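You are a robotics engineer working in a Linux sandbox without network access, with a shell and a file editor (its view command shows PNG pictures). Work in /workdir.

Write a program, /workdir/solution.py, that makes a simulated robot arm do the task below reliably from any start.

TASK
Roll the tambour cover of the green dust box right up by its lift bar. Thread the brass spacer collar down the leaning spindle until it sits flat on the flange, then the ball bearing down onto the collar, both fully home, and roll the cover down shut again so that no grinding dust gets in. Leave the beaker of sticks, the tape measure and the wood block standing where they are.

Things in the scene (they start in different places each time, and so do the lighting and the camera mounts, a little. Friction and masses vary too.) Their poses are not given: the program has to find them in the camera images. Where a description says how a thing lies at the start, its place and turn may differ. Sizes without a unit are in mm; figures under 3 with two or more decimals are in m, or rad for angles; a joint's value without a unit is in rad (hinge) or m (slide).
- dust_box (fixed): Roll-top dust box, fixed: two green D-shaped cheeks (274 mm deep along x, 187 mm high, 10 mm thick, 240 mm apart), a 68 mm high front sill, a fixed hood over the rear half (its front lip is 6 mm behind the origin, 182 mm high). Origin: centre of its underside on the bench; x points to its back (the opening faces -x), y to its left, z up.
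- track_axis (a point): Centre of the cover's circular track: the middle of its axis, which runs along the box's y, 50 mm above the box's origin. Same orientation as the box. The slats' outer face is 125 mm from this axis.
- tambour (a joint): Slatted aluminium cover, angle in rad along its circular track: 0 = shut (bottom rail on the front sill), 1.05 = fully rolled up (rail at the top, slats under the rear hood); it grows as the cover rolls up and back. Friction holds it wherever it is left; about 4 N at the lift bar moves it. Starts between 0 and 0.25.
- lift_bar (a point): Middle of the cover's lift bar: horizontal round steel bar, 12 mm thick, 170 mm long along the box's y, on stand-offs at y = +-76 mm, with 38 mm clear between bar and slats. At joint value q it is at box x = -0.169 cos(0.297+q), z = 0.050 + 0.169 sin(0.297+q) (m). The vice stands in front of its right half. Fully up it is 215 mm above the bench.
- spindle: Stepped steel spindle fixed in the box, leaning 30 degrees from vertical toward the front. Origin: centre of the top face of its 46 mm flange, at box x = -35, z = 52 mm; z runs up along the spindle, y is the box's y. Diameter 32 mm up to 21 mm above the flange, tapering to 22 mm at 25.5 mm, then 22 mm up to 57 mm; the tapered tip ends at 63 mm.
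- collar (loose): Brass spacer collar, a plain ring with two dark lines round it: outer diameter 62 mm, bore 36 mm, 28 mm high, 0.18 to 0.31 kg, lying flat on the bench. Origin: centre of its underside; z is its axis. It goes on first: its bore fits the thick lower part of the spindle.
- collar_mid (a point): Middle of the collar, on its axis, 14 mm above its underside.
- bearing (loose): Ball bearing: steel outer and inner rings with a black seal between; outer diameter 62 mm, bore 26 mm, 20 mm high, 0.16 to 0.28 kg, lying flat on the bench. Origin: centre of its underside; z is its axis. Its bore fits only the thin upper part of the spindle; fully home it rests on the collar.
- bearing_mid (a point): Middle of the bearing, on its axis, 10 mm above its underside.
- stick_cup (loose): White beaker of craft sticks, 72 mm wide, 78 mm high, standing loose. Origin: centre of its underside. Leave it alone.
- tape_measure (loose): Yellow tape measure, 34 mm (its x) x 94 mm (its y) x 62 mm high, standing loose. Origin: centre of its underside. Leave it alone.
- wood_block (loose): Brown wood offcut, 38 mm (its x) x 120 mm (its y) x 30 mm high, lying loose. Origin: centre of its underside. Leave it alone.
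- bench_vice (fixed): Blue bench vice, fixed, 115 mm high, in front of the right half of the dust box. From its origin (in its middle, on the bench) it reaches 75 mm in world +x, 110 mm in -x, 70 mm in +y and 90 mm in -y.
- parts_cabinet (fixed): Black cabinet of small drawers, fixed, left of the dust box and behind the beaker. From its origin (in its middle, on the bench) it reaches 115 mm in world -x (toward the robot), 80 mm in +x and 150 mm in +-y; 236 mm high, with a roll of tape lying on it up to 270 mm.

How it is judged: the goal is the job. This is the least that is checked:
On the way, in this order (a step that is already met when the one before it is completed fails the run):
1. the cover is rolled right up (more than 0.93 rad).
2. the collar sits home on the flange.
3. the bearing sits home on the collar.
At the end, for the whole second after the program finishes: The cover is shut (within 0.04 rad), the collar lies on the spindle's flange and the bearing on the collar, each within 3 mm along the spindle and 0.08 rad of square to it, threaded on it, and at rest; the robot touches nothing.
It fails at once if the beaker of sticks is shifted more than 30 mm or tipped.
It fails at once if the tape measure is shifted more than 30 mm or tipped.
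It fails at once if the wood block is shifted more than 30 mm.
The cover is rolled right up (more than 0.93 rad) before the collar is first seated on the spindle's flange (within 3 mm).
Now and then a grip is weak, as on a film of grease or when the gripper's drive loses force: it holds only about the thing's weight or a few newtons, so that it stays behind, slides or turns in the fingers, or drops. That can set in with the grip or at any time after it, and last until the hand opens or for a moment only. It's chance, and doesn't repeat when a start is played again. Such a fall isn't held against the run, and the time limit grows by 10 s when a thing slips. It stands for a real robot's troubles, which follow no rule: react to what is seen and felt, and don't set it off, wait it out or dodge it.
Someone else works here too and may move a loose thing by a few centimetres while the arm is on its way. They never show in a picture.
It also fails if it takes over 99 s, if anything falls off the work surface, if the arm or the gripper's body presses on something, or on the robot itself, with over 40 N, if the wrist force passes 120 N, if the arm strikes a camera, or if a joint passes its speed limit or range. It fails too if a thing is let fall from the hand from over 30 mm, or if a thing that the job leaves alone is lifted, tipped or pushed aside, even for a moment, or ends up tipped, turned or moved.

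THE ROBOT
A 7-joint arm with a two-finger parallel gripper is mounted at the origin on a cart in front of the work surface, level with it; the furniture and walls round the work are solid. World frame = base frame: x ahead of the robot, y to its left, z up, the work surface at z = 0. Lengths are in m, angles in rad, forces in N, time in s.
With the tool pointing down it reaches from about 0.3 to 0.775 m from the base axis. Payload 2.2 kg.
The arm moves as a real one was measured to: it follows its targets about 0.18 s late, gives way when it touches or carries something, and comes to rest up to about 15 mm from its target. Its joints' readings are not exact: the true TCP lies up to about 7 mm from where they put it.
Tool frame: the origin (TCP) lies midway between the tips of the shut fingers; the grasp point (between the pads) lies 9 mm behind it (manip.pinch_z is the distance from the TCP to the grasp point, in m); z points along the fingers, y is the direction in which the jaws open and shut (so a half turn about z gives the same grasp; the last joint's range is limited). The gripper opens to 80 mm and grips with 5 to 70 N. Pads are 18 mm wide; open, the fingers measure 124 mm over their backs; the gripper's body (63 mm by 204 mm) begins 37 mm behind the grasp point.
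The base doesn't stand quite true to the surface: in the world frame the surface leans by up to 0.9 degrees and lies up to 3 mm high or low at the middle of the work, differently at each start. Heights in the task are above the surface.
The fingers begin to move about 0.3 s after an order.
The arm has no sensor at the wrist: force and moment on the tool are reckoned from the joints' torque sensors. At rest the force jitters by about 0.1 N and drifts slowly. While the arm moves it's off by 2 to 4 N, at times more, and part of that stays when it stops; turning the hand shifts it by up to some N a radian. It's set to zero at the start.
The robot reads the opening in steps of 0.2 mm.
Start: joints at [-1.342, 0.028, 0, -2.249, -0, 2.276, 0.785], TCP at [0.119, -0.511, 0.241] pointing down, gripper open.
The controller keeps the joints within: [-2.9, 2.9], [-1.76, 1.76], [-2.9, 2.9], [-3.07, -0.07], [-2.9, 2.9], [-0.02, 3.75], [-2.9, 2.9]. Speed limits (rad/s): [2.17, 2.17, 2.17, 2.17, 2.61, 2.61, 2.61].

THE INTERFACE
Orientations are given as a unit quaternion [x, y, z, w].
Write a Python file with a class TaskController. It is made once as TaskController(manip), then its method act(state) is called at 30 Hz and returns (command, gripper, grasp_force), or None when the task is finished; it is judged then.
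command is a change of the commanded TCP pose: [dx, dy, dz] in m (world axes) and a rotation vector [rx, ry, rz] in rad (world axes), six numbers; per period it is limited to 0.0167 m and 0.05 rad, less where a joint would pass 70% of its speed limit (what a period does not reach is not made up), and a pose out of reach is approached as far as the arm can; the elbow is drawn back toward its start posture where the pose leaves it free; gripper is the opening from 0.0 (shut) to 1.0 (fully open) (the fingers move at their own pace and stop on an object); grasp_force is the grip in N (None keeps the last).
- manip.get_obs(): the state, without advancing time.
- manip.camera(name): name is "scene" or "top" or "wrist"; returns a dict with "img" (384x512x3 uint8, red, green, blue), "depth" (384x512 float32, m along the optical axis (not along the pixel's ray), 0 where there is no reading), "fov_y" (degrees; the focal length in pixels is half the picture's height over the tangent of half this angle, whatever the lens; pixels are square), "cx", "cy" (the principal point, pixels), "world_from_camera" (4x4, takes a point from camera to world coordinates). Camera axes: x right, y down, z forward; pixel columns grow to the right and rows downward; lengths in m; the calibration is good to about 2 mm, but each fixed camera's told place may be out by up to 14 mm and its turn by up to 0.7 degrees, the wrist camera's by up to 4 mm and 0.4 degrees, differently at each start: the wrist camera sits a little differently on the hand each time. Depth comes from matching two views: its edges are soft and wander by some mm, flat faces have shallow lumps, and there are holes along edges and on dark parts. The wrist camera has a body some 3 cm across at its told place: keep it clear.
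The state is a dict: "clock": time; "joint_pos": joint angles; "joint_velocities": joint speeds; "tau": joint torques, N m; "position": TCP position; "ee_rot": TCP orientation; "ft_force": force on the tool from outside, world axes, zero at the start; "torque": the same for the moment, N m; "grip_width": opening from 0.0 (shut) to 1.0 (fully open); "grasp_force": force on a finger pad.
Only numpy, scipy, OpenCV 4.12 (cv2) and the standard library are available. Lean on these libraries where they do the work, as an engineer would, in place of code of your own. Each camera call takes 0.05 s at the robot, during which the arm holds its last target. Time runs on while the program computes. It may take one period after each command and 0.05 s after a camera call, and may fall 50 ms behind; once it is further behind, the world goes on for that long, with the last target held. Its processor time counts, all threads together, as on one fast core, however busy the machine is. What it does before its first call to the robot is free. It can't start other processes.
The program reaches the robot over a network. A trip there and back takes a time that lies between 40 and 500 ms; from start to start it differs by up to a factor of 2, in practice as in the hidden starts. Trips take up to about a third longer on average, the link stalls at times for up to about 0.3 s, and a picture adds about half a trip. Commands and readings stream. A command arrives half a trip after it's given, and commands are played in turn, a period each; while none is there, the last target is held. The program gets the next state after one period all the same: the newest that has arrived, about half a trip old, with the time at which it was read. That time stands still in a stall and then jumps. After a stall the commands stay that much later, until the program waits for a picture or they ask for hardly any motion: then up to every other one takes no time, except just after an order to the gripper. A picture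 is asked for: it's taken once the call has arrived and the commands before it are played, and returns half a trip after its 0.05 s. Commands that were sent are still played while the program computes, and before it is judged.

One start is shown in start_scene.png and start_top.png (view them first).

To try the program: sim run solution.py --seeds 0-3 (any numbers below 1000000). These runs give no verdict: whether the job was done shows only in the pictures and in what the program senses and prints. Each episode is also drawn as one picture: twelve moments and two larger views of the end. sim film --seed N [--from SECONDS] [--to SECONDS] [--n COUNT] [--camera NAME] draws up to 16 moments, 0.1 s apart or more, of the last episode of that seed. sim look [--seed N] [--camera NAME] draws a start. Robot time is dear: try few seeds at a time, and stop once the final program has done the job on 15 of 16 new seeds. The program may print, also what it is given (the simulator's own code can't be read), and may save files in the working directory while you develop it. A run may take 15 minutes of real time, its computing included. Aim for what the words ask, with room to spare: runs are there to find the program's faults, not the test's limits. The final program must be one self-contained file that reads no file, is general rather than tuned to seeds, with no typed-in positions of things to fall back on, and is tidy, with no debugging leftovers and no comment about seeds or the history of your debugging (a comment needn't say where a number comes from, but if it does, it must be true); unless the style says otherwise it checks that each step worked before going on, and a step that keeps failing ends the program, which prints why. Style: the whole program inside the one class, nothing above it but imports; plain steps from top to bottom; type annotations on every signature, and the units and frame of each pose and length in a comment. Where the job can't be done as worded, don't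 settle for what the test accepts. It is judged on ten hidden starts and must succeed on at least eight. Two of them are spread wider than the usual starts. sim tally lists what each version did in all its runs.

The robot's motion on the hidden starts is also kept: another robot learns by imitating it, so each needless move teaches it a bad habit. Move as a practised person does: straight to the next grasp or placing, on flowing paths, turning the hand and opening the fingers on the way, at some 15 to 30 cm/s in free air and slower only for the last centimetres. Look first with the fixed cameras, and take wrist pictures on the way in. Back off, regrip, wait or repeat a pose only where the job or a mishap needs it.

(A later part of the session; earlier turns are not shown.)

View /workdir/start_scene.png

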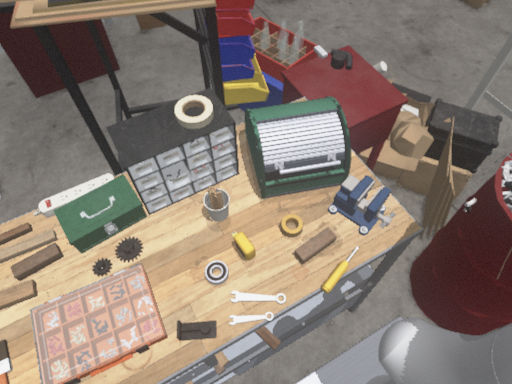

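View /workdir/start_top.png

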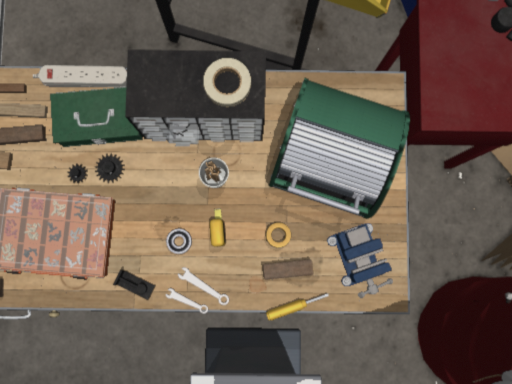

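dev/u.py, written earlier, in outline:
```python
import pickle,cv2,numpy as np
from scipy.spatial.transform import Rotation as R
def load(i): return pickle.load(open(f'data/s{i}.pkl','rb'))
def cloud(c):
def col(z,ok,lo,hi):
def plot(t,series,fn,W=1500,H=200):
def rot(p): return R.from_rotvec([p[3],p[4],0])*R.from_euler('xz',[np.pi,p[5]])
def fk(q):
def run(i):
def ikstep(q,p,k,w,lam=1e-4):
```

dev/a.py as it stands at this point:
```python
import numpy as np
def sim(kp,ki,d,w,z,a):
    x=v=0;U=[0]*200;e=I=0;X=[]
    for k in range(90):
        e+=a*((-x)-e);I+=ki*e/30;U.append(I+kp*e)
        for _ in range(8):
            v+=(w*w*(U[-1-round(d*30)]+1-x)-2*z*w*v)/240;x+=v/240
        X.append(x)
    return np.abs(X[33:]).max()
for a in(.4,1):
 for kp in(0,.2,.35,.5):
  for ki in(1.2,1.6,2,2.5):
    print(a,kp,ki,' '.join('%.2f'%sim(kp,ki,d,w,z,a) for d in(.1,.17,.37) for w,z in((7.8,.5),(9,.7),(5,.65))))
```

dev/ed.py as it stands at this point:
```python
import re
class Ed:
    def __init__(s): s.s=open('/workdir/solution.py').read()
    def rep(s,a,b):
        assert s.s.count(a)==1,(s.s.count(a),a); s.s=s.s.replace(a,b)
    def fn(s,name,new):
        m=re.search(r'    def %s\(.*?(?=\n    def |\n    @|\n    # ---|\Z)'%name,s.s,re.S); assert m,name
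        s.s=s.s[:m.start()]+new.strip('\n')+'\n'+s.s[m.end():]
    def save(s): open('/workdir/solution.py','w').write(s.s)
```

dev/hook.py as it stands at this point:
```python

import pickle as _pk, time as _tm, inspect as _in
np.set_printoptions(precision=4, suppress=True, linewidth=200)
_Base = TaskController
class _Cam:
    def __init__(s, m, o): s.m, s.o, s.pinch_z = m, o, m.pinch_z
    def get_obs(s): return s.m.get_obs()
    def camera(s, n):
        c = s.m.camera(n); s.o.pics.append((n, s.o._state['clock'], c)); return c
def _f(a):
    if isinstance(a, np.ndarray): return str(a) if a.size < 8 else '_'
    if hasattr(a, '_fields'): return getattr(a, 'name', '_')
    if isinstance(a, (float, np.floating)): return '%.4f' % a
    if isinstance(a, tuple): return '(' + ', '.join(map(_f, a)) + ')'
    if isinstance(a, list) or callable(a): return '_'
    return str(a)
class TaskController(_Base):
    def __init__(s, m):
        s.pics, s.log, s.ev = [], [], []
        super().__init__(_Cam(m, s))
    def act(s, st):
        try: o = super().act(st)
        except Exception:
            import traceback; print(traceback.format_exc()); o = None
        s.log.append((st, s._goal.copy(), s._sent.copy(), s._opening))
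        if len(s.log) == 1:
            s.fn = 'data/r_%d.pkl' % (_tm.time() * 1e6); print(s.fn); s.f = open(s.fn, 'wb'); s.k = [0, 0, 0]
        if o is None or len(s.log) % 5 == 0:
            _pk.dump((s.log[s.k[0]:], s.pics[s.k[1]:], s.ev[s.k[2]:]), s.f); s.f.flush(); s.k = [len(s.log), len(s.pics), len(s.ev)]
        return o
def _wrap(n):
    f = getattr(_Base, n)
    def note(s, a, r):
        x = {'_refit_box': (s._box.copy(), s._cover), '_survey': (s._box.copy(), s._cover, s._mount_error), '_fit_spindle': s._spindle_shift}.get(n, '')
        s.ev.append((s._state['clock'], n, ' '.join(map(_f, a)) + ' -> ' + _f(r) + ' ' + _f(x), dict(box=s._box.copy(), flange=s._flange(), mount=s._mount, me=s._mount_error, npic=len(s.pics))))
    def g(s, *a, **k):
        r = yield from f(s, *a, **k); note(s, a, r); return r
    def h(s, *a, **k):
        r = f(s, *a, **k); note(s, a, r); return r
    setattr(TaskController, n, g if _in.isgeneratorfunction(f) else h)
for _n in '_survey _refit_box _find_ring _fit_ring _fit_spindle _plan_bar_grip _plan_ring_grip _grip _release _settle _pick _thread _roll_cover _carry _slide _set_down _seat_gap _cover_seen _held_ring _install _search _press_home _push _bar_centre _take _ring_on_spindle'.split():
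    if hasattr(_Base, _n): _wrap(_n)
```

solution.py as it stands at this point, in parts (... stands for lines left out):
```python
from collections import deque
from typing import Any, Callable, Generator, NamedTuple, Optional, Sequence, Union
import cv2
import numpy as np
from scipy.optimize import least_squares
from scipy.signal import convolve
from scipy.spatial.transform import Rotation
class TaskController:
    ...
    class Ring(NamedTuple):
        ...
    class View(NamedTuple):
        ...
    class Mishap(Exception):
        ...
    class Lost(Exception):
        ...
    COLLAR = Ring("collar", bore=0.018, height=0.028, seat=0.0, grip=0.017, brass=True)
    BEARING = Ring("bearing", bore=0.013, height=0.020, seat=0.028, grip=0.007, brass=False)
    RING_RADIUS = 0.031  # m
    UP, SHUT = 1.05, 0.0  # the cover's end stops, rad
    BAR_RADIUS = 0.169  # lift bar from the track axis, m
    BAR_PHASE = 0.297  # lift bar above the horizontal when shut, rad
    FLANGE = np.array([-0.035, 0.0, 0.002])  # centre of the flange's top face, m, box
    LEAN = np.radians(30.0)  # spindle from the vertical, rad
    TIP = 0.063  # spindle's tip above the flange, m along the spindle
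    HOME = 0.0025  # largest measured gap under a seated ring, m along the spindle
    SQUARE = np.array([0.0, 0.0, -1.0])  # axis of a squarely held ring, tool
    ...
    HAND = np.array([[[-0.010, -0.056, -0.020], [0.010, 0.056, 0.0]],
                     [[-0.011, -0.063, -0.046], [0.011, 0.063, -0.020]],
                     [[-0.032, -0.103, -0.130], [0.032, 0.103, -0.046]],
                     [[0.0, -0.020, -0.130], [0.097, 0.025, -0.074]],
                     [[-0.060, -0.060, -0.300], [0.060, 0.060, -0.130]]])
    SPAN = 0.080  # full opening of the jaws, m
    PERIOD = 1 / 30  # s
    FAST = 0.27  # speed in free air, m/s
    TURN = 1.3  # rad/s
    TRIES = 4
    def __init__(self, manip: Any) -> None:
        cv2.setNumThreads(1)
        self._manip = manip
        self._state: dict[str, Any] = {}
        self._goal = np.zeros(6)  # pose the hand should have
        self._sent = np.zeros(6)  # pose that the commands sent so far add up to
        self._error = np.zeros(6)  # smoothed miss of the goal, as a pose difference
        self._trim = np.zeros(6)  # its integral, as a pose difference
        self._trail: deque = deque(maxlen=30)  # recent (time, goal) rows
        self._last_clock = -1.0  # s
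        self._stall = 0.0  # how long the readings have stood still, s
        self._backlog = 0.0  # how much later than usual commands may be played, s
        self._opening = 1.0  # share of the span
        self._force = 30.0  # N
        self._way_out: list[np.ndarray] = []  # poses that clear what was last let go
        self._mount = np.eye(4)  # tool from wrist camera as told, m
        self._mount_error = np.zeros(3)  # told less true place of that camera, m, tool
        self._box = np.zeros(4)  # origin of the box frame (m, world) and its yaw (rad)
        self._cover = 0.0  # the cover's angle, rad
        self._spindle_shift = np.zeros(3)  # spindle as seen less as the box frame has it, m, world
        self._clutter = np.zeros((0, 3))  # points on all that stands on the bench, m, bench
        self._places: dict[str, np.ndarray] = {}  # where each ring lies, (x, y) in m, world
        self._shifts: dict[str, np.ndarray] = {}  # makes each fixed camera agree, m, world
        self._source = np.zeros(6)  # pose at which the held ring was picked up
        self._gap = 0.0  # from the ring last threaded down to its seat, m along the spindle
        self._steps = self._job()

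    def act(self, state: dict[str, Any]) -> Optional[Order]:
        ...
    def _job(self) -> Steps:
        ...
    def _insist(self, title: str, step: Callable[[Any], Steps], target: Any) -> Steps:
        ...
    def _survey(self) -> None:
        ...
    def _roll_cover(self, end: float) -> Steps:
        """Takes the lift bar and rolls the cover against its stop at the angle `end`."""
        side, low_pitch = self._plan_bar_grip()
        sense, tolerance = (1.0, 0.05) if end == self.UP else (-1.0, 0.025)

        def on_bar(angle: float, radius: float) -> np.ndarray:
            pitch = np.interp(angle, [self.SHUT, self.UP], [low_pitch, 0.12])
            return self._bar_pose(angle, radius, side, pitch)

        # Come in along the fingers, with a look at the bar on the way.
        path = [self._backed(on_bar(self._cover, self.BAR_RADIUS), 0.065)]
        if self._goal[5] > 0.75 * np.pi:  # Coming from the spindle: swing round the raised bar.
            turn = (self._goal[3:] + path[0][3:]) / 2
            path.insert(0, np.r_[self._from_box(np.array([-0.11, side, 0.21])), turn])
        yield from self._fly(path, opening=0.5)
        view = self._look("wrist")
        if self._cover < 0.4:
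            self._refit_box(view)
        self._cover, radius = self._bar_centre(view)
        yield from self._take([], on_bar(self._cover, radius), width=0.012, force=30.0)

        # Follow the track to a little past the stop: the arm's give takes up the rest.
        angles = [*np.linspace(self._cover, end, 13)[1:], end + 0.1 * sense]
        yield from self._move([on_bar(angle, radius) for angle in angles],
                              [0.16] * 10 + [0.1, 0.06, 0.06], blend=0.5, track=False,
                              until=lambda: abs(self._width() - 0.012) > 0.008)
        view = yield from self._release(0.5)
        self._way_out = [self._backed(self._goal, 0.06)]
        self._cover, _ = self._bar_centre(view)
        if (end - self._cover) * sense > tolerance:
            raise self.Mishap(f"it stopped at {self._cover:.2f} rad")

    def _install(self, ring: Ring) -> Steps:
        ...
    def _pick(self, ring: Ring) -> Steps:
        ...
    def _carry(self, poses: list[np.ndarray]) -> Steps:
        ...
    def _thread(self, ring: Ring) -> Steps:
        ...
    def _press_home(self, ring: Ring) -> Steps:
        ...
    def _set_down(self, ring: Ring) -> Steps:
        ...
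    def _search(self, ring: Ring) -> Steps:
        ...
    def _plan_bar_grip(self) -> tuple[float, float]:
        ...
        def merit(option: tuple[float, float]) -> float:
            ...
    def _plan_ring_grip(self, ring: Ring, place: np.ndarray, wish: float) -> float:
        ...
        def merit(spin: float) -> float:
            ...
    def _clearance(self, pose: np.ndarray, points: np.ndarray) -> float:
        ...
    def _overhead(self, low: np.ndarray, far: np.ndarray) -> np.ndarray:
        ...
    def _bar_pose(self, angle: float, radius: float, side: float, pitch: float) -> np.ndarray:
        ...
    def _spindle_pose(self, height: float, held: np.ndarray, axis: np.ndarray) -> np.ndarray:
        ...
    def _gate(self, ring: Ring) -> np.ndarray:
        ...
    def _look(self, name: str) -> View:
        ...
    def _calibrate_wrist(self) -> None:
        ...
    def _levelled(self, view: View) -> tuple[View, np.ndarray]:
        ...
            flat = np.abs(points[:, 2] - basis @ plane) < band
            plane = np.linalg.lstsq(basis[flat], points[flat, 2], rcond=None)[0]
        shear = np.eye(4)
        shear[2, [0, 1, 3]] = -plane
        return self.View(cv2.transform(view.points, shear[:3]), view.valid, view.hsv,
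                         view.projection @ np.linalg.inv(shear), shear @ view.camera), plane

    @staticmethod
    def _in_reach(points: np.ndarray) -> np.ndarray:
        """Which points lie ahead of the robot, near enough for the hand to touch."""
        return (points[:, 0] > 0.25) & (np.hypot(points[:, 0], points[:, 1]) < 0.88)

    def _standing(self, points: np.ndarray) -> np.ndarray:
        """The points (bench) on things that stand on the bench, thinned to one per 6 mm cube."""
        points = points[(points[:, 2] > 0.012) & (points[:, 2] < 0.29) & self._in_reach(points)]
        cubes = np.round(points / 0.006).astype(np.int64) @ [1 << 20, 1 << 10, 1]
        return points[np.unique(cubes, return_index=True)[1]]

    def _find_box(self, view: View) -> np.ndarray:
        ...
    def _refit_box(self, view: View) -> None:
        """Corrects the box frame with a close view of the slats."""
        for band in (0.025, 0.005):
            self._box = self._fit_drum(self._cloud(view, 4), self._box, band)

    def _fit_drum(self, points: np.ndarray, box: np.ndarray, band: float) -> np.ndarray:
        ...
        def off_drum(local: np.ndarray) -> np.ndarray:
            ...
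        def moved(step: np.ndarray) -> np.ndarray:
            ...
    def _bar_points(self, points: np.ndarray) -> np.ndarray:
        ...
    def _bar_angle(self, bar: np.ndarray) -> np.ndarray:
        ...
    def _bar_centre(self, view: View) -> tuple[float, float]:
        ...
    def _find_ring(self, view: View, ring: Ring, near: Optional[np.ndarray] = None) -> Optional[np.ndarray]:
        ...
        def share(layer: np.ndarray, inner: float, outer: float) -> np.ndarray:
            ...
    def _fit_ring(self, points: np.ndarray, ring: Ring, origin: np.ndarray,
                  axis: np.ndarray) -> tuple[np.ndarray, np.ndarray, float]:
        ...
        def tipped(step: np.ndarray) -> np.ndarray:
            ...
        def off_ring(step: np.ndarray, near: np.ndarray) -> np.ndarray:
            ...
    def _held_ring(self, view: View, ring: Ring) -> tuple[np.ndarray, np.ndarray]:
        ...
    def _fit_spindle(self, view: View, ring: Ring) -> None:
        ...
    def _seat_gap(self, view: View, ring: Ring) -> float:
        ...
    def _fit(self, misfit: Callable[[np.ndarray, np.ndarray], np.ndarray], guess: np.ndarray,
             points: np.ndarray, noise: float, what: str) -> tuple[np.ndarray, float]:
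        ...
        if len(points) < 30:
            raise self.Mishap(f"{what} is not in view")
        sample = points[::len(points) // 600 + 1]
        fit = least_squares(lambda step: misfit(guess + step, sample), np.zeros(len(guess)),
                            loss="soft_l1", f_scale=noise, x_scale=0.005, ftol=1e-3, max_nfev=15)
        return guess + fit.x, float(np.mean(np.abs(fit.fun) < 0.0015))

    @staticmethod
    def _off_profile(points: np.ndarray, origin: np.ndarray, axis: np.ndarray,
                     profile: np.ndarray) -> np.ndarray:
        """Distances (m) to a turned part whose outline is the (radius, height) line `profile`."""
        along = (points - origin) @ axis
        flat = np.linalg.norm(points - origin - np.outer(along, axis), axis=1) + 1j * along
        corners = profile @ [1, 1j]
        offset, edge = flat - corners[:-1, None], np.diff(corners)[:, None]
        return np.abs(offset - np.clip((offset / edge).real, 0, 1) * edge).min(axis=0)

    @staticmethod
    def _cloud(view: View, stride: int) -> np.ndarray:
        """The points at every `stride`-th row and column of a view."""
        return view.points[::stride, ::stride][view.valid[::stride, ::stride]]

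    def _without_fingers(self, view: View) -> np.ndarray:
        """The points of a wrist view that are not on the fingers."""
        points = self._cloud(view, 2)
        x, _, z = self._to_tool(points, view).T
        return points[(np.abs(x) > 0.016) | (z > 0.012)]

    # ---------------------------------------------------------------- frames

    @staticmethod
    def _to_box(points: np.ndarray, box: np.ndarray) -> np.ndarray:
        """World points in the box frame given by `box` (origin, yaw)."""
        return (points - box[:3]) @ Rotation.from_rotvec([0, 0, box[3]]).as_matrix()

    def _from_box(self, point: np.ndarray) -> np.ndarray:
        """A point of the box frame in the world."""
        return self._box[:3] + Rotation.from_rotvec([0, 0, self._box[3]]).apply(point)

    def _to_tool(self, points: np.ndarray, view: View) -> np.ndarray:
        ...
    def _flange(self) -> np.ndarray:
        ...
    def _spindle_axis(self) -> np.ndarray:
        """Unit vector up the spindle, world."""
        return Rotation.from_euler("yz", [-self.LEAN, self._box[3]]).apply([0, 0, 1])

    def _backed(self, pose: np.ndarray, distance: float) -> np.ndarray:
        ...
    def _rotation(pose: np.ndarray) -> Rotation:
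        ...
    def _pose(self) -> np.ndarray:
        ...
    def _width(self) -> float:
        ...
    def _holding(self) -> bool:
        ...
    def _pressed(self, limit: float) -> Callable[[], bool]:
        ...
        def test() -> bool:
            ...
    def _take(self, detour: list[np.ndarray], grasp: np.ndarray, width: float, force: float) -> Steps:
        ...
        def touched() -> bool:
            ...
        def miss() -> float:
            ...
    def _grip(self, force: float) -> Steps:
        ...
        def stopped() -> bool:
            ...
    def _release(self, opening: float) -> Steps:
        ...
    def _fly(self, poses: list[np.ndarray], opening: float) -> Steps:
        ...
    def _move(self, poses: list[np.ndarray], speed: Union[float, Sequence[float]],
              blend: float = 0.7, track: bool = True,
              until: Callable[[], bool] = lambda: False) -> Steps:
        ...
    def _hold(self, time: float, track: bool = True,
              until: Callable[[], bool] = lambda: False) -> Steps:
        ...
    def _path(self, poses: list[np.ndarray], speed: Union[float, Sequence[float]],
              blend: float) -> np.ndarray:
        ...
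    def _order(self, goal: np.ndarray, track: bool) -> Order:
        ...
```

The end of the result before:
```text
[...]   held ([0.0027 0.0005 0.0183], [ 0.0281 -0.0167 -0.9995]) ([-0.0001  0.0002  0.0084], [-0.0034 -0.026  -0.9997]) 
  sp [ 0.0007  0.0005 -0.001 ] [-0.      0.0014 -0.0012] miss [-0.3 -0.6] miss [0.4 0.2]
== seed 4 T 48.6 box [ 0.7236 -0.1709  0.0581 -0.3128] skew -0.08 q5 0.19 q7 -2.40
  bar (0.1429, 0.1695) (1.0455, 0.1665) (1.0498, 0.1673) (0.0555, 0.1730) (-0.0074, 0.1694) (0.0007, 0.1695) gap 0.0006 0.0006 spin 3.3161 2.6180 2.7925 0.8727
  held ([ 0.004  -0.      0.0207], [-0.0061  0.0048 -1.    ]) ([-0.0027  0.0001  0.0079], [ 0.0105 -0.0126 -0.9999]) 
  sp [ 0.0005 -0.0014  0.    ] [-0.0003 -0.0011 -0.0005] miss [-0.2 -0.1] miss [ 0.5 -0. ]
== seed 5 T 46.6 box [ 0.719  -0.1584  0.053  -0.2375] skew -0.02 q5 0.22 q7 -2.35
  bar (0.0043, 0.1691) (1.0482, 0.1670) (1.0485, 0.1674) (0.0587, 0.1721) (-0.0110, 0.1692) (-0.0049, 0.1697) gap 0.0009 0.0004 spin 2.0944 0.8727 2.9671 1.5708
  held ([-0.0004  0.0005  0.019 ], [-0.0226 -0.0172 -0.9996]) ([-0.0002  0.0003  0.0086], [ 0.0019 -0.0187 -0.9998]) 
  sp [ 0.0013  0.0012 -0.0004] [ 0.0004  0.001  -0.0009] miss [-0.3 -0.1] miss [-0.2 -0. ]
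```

```bash
cd /workdir; cat > dev/cov.py <<'E'
import sys; sys.path.insert(0,'dev')
from u import *
ims=[]
for sd in sys.argv[1:]:
  log,pics,ev=run(sd);row=[]
  for e in [e for e in ev if e[1]=='_grip' and e[2].startswith('30')][:2]:
    l=[x for x in log if e[0]-1.5<x[0]['clock']<e[0]+3.6];g=lambda k:np.array([x[0][k] for x in l]);t=g('clock');b=e[3]['box'];A=R.from_euler('z',b[3]).as_matrix()
    def pol(P,Rs): 
        L=(P-np.array([r.apply([0,0,.011]) for r in Rs])-b[:3])@A;return np.arctan2(L[:,2],-L[:,0])-.297,np.hypot(L[:,0],L[:,2])*1000
    am,rm=pol(g('position'),[R.from_quat(q) for q in g('ee_rot')]);S=np.array([x[2] for x in l]);as_,rs=pol(S[:,:3],[rot(s) for s in S]);F=g('ft_force')@A
    plot(t,[('angle '+sd,np.c_[am,as_]),('radius',np.clip(np.c_[rm,rs],150,185)),('F',F-F[20]),('grip',np.c_[g('grip_width')*80,g('grasp_force')])],'pics/t.png',W=750,H=150);row.append(cv2.imread('pics/t.png'))
  ims.append(np.hstack(row))
cv2.imwrite('pics/a.png',np.vstack(ims))
E
python3 dev/cov.py 3 4
```

View /workdir/pics/a.png

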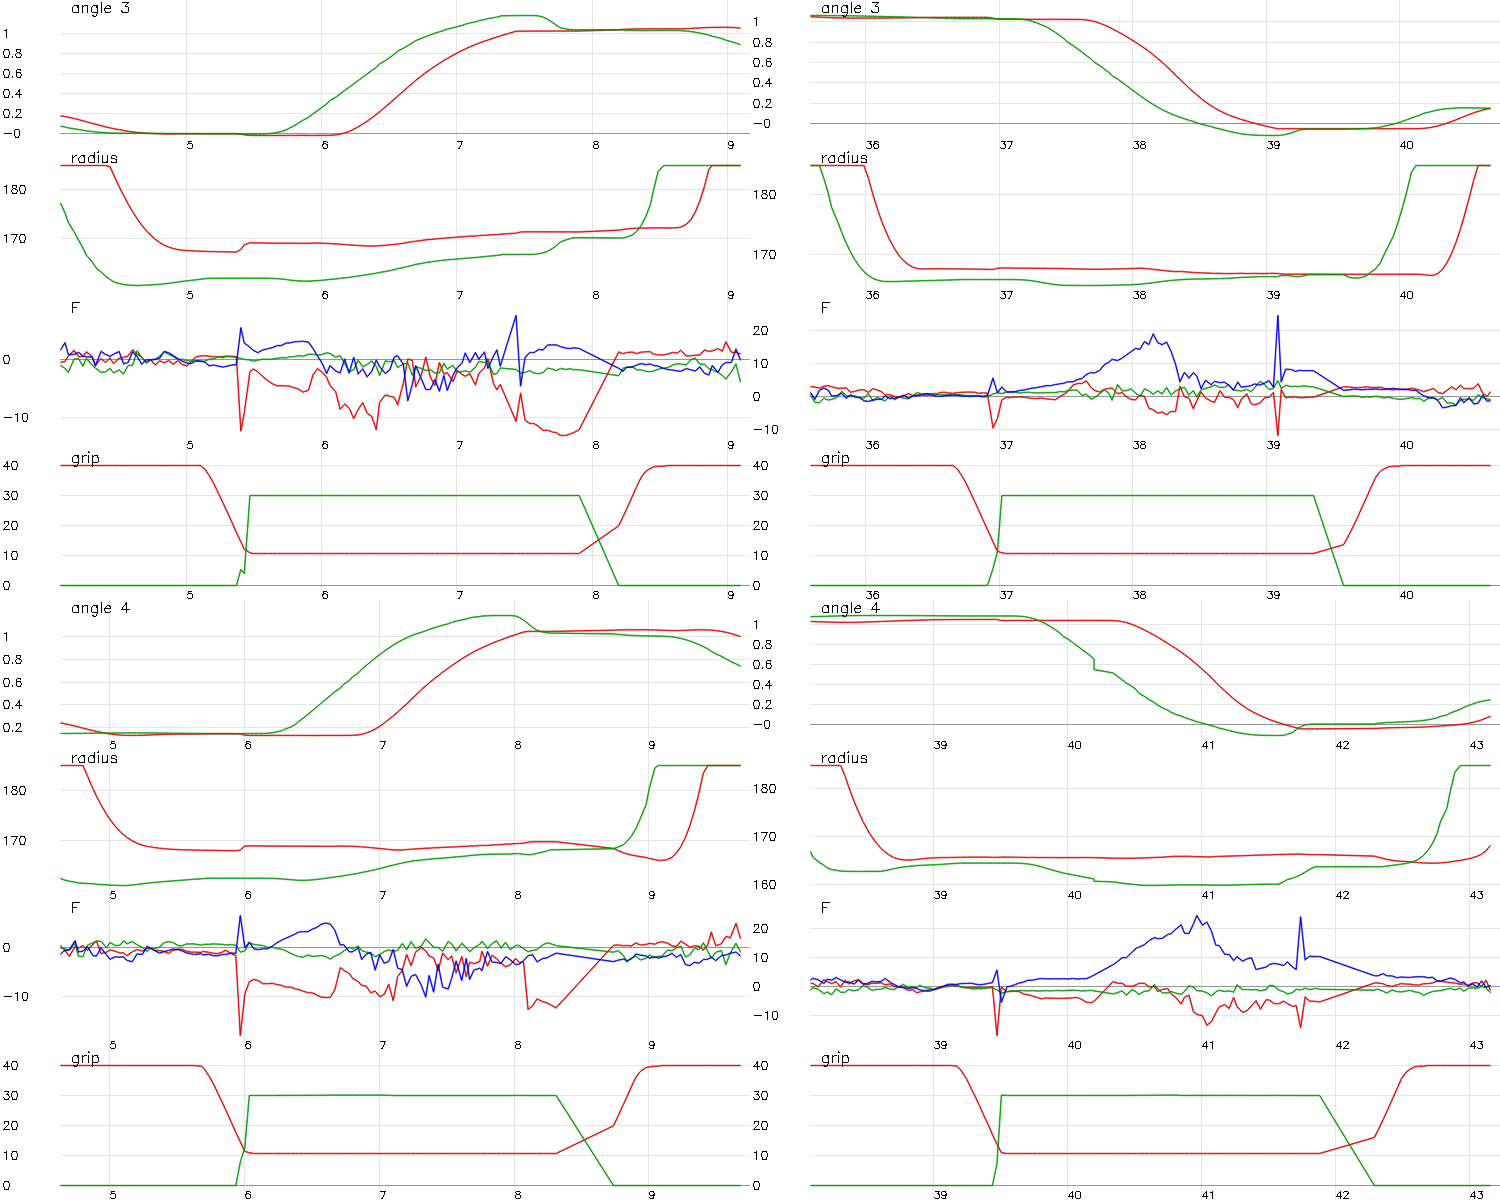

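```bash
cd /workdir; cat >> dev/u.py <<'E'
def replay(sd,e,pics,log):
    import sys; sys.path.insert(0,'/workdir')
    from solution import TaskController as TC
    x=e[3];n,t,shot=pics[x['npic']-1]
    class M:
        def camera(s,_): return shot
    c=TC(M());c._box=x['box'].copy();c._mount=x['mount'];c._mount_error=x['me']
    if x.get('bench') is not None: c._bench=x['bench']
    c._spindle_shift=x['flange']-c._flange()
    c._state=[l[0] for l in log if l[0]['clock']>=e[0]][0]
    return c,c._look(n),shot
E
cat > dev/a.py <<'E'
import sys; sys.path.insert(0,'dev')
from u import *
rows=[]
for sd in (3,4,5):
    log,pics,ev=run(sd);row=[]
    for e in [e for e in ev if e[1]=='_bar_centre'][:4]:
        c,v,shot=replay(sd,e,pics,log);b=c._bar_points(c._without_fingers(v));a,r=c._bar_centre(v);ce=r*np.array([-np.cos(a+.297),np.sin(a+.297)])
        im=np.full((300,280,3),255,np.uint8)
        for p in b: cv2.circle(im,tuple(np.int32((p-ce)*[8000,-8000]+150).tolist()),1,(0,0,0),-1)
        cv2.circle(im,(150,150),48,(0,0,255));row.append(im);print(sd,a,r)
    row.append(cv2.resize(col(shot['depth'],shot['depth']>0,.06,.2),(400,300)));rows.append(np.hstack(row))
cv2.imwrite('pics/a.png',np.vstack(rows))
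E
python3 dev/a.py
```

View /workdir/pics/a.png

```text
3 7.401256677780355e-05 0.16902792848714993
3 1.0283377140825687 0.16755544666723923
3 1.0287751228507527 0.16807692204100644
3 -0.025810755927652806 0.16957464974296327
4 0.14293746623966735 0.1695261785879126
4 1.04548075340479 0.16654831522907418
4 1.0498445642297674 0.16726471270834475
4 0.05548307463614771 0.17301885473917225
5 0.004267282045009035 0.16910544643244785
5 1.0482071310747372 0.1669603570756777
5 1.0485489895966085 0.16737521397667843
5 0.05869628812044031 0.1720749004695661
```

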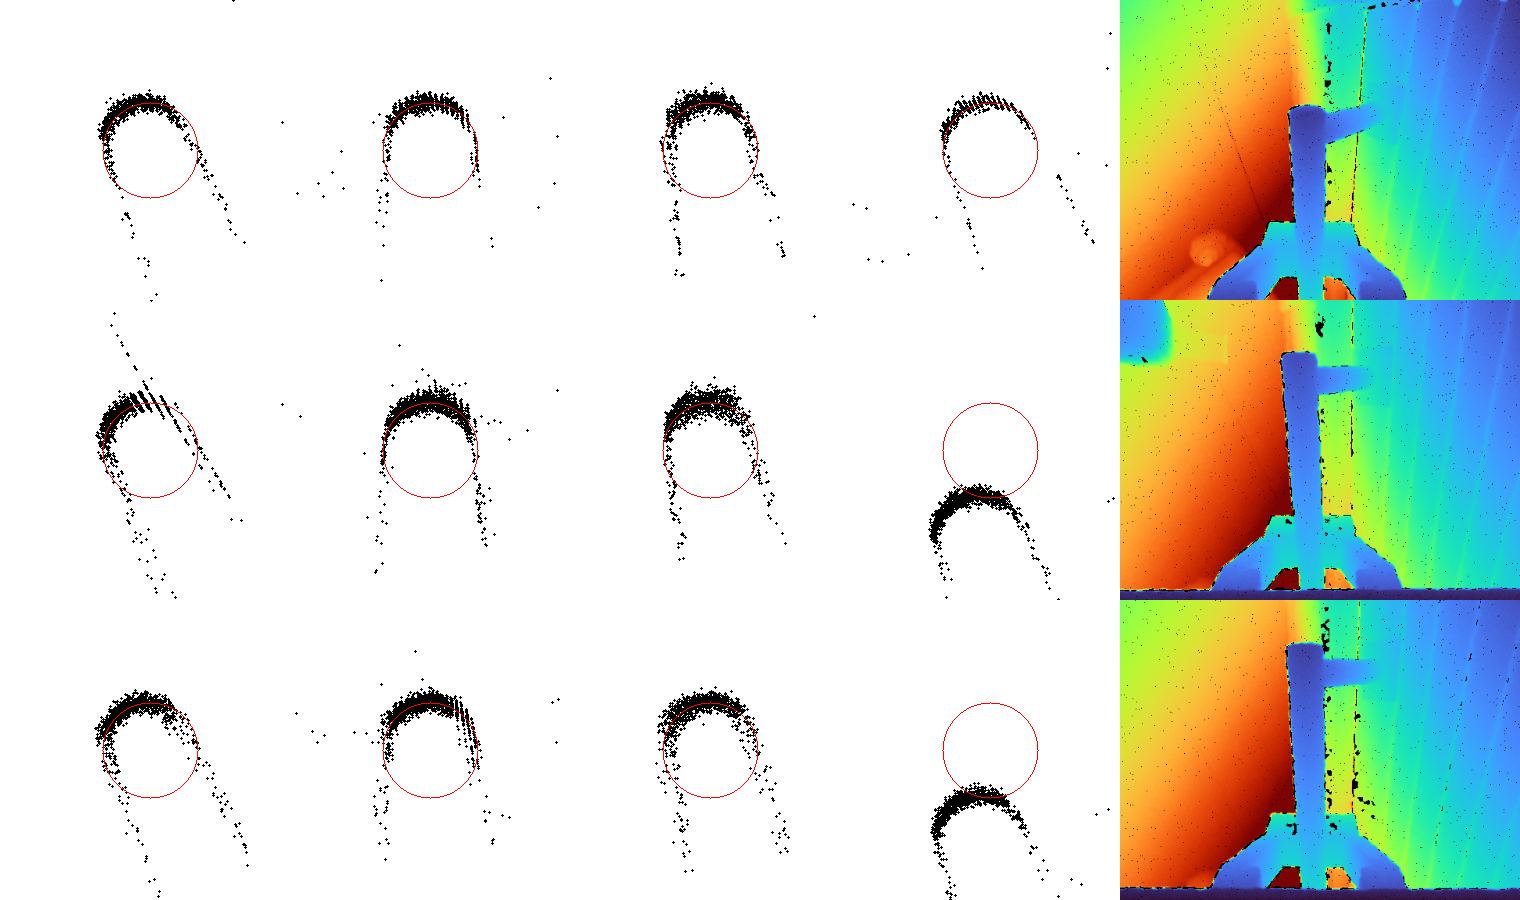

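```bash
cd /workdir; cat > dev/e2.py <<'E'
from ed import Ed
e=Ed()
e.fn('_without_fingers','''
    def _without_fingers(self, view: View) -> np.ndarray:
        """The points of a wrist view that are neither on the hand nor on its soft outline."""
        points, valid = view.points[::2, ::2], view.valid[::2, ::2]
        x, y, z = np.moveaxis(self._to_tool(points, view), 2, 0)
        hand = ((abs(x) < 0.014) & (z < 0.003) | (abs(x) < 0.04) & (z < -0.04)) & (abs(y) < 0.07)
        return points[valid & (cv2.dilate((hand & valid).astype(np.uint8), np.ones((7, 7))) == 0)]
''')
e.s=e.s.replace('_without_fingers','_without_hand')
e.rep('''    @staticmethod
    def _to_box(points: np.ndarray, box: np.ndarray) -> np.ndarray:
        """World points in the box frame given by `box` (origin, yaw)."""
        return (points - box[:3]) @ Rotation.from_rotvec([0, 0, box[3]]).as_matrix()
''','''    def _box_axes(self, box: np.ndarray) -> np.ndarray:
        """The axes (columns, world) of the box frame given by `box` (origin, yaw)."""
        return (self._bench * Rotation.from_rotvec([0, 0, box[3]])).as_matrix()

    def _to_box(self, points: np.ndarray, box: np.ndarray) -> np.ndarray:
        """World points in the box frame given by `box` (origin, yaw)."""
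        return (points - box[:3]) @ self._box_axes(box)
''')
e.rep("Rotation.from_rotvec([0, 0, self._box[3]]).apply(point)","self._box_axes(self._box) @ point")
e.rep('''Rotation.from_euler("yz", [-self.LEAN, self._box[3]]).apply([0, 0, 1])''',"self._box_axes(self._box) @ [-np.sin(self.LEAN), 0.0, np.cos(self.LEAN)]")
e.rep("""        self._box = np.zeros(4)""","""        self._bench = Rotation.identity()  # the bench top's lean in the world
        self._box = np.zeros(4)""")
e.rep('''close view of the slats."""
''','''close view of the slats and the bench."""
        _, plane = self._levelled(view)
        self._bench = Rotation.from_rotvec(np.clip([plane[1], -plane[0], 0.0], -0.03, 0.03))
''')
e.rep("""        yield from self._move([on_bar(angle, radius) for angle in angles],
                              [0.16] * 10 + [0.1, 0.06, 0.06], blend=0.5, track=False,
                              until=lambda: abs(self._width() - 0.012) > 0.008)
""","""        yield from self._move([on_bar(angle, radius + 0.004) for angle in angles],
                              [0.14] * 10 + [0.1, 0.06, 0.06], blend=0.5, track=False,
                              until=lambda: abs(self._width() - 0.012) > 0.008)
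        yield from self._hold(0.1 + self._backlog, track=False)
""")
e.rep("""        # Follow the track to a little past the stop: the arm's give takes up the rest.
""","""        # Lead the bar a little past the stop, on a slightly wide arc: the lagging arm cuts it.
""")
e.save()
E
cd dev; python3 e2.py; cd ..; sed -i "s/mount=s._mount,/mount=s._mount, bench=s._bench,/" dev/hook.py
cat > dev/a.py <<'E'
import sys; sys.path.insert(0,'dev')
from u import *
for sd in (2,3,4,5):
    log,pics,ev=run(sd);o=[]
    for i,e in enumerate([e for e in ev if e[1]=='_bar_centre']):
        c,v,shot=replay(sd,e,pics,log)
        if i==0: c._refit_box(v);B,b=c._bench,c._box
        c._bench,c._box=B,b;o.append(c._bar_centre(v)[0])
    print(sd,B.as_rotvec(),np.array(o))
    for e in [e for e in ev if e[1]=='_take' and ' 0.     0.  ' in e[2]]:
        c,v,shot=replay(sd,e,pics,log);g=np.array(e[2].split('[')[1].split(']')[0].split(),float);v,pl=c._levelled(v);p=c._without_hand(v);r=np.linalg.norm(p[:,:2]-g[:2],axis=1);n=c._standing(p[(r>.043)&(r<.15)])
        print('   ',pl,np.round([c._clearance(np.r_[g[:5],s],n)*1000 for s in np.radians(np.arange(20,191,10))]))
E
python3 dev/a.py
```

```text
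2 [ 0.0013 -0.0186  0.    ] [ 0.1493  1.0543  1.0582 -0.0021]
    [ 0.0183  0.0076 -0.0078] [ 1. -4. -4. -4. -4. -4. -4.  2.  2.  8. 14. 22. 26. 28. 27. 24. 18. 10.]
    [ 0.0242  0.0036 -0.0094] [38. 44. 43. 50. 47. 48. 47. 48. 53. 61. 52. 35. 24. 25. 28. 26. 24. 29.]
3 [-0.004  -0.0238  0.    ] [ 0.0221  1.0507  1.0519 -0.0029]
    [ 0.0343 -0.0081 -0.0179] [ -6.   6.  22.  31.  32.  33.  29.  31.  33.  31.  29.  25.  12.  -2. -13. -14. -14. -12.]
    [ 0.0307 -0.0078 -0.016 ] [-11. -11. -11.  -9.  -3.  12.   1.  -5.  -3.  -3.  -4.  10.  17.  15.   5.  -2.  -9. -11.]
4 [-0.0139 -0.0007  0.    ] [ 0.1499  1.0538  1.0557 -0.0022 -0.0023 -0.0033]
    [ 0.0121 -0.0064  0.001 ] [31. 28. 23. 18. 13. 10. 10. 10. 10. 12. 17. 22. 26. 29. 31. 34. 34. 33.]
    [ 0.0095 -0.0098  0.0029] [-2.  6. 18. 30. 40. 47. 52. 41. 32. 31. 31. 31. 27. 15.  3. -2. -2. -2.]
5 [ 0.0079 -0.0128  0.    ] [ 0.0116  1.0552  1.0585 -0.0027 -0.0018 -0.003 ]
    [ 0.0183  0.0118 -0.0067] [ 2.  7.  9. 14. 21. 26. 25. 21. 17. 11.  9.  4. -4. -6. -6. -6. -4. -3.]
    [ 0.0174  0.0046 -0.0073] [ -7.  -7.  -7.  -7.  -3.   3.   3.  -6.  -9. -13. -19. -21. -21. -20. -10.   1.   6.  -4.]
```

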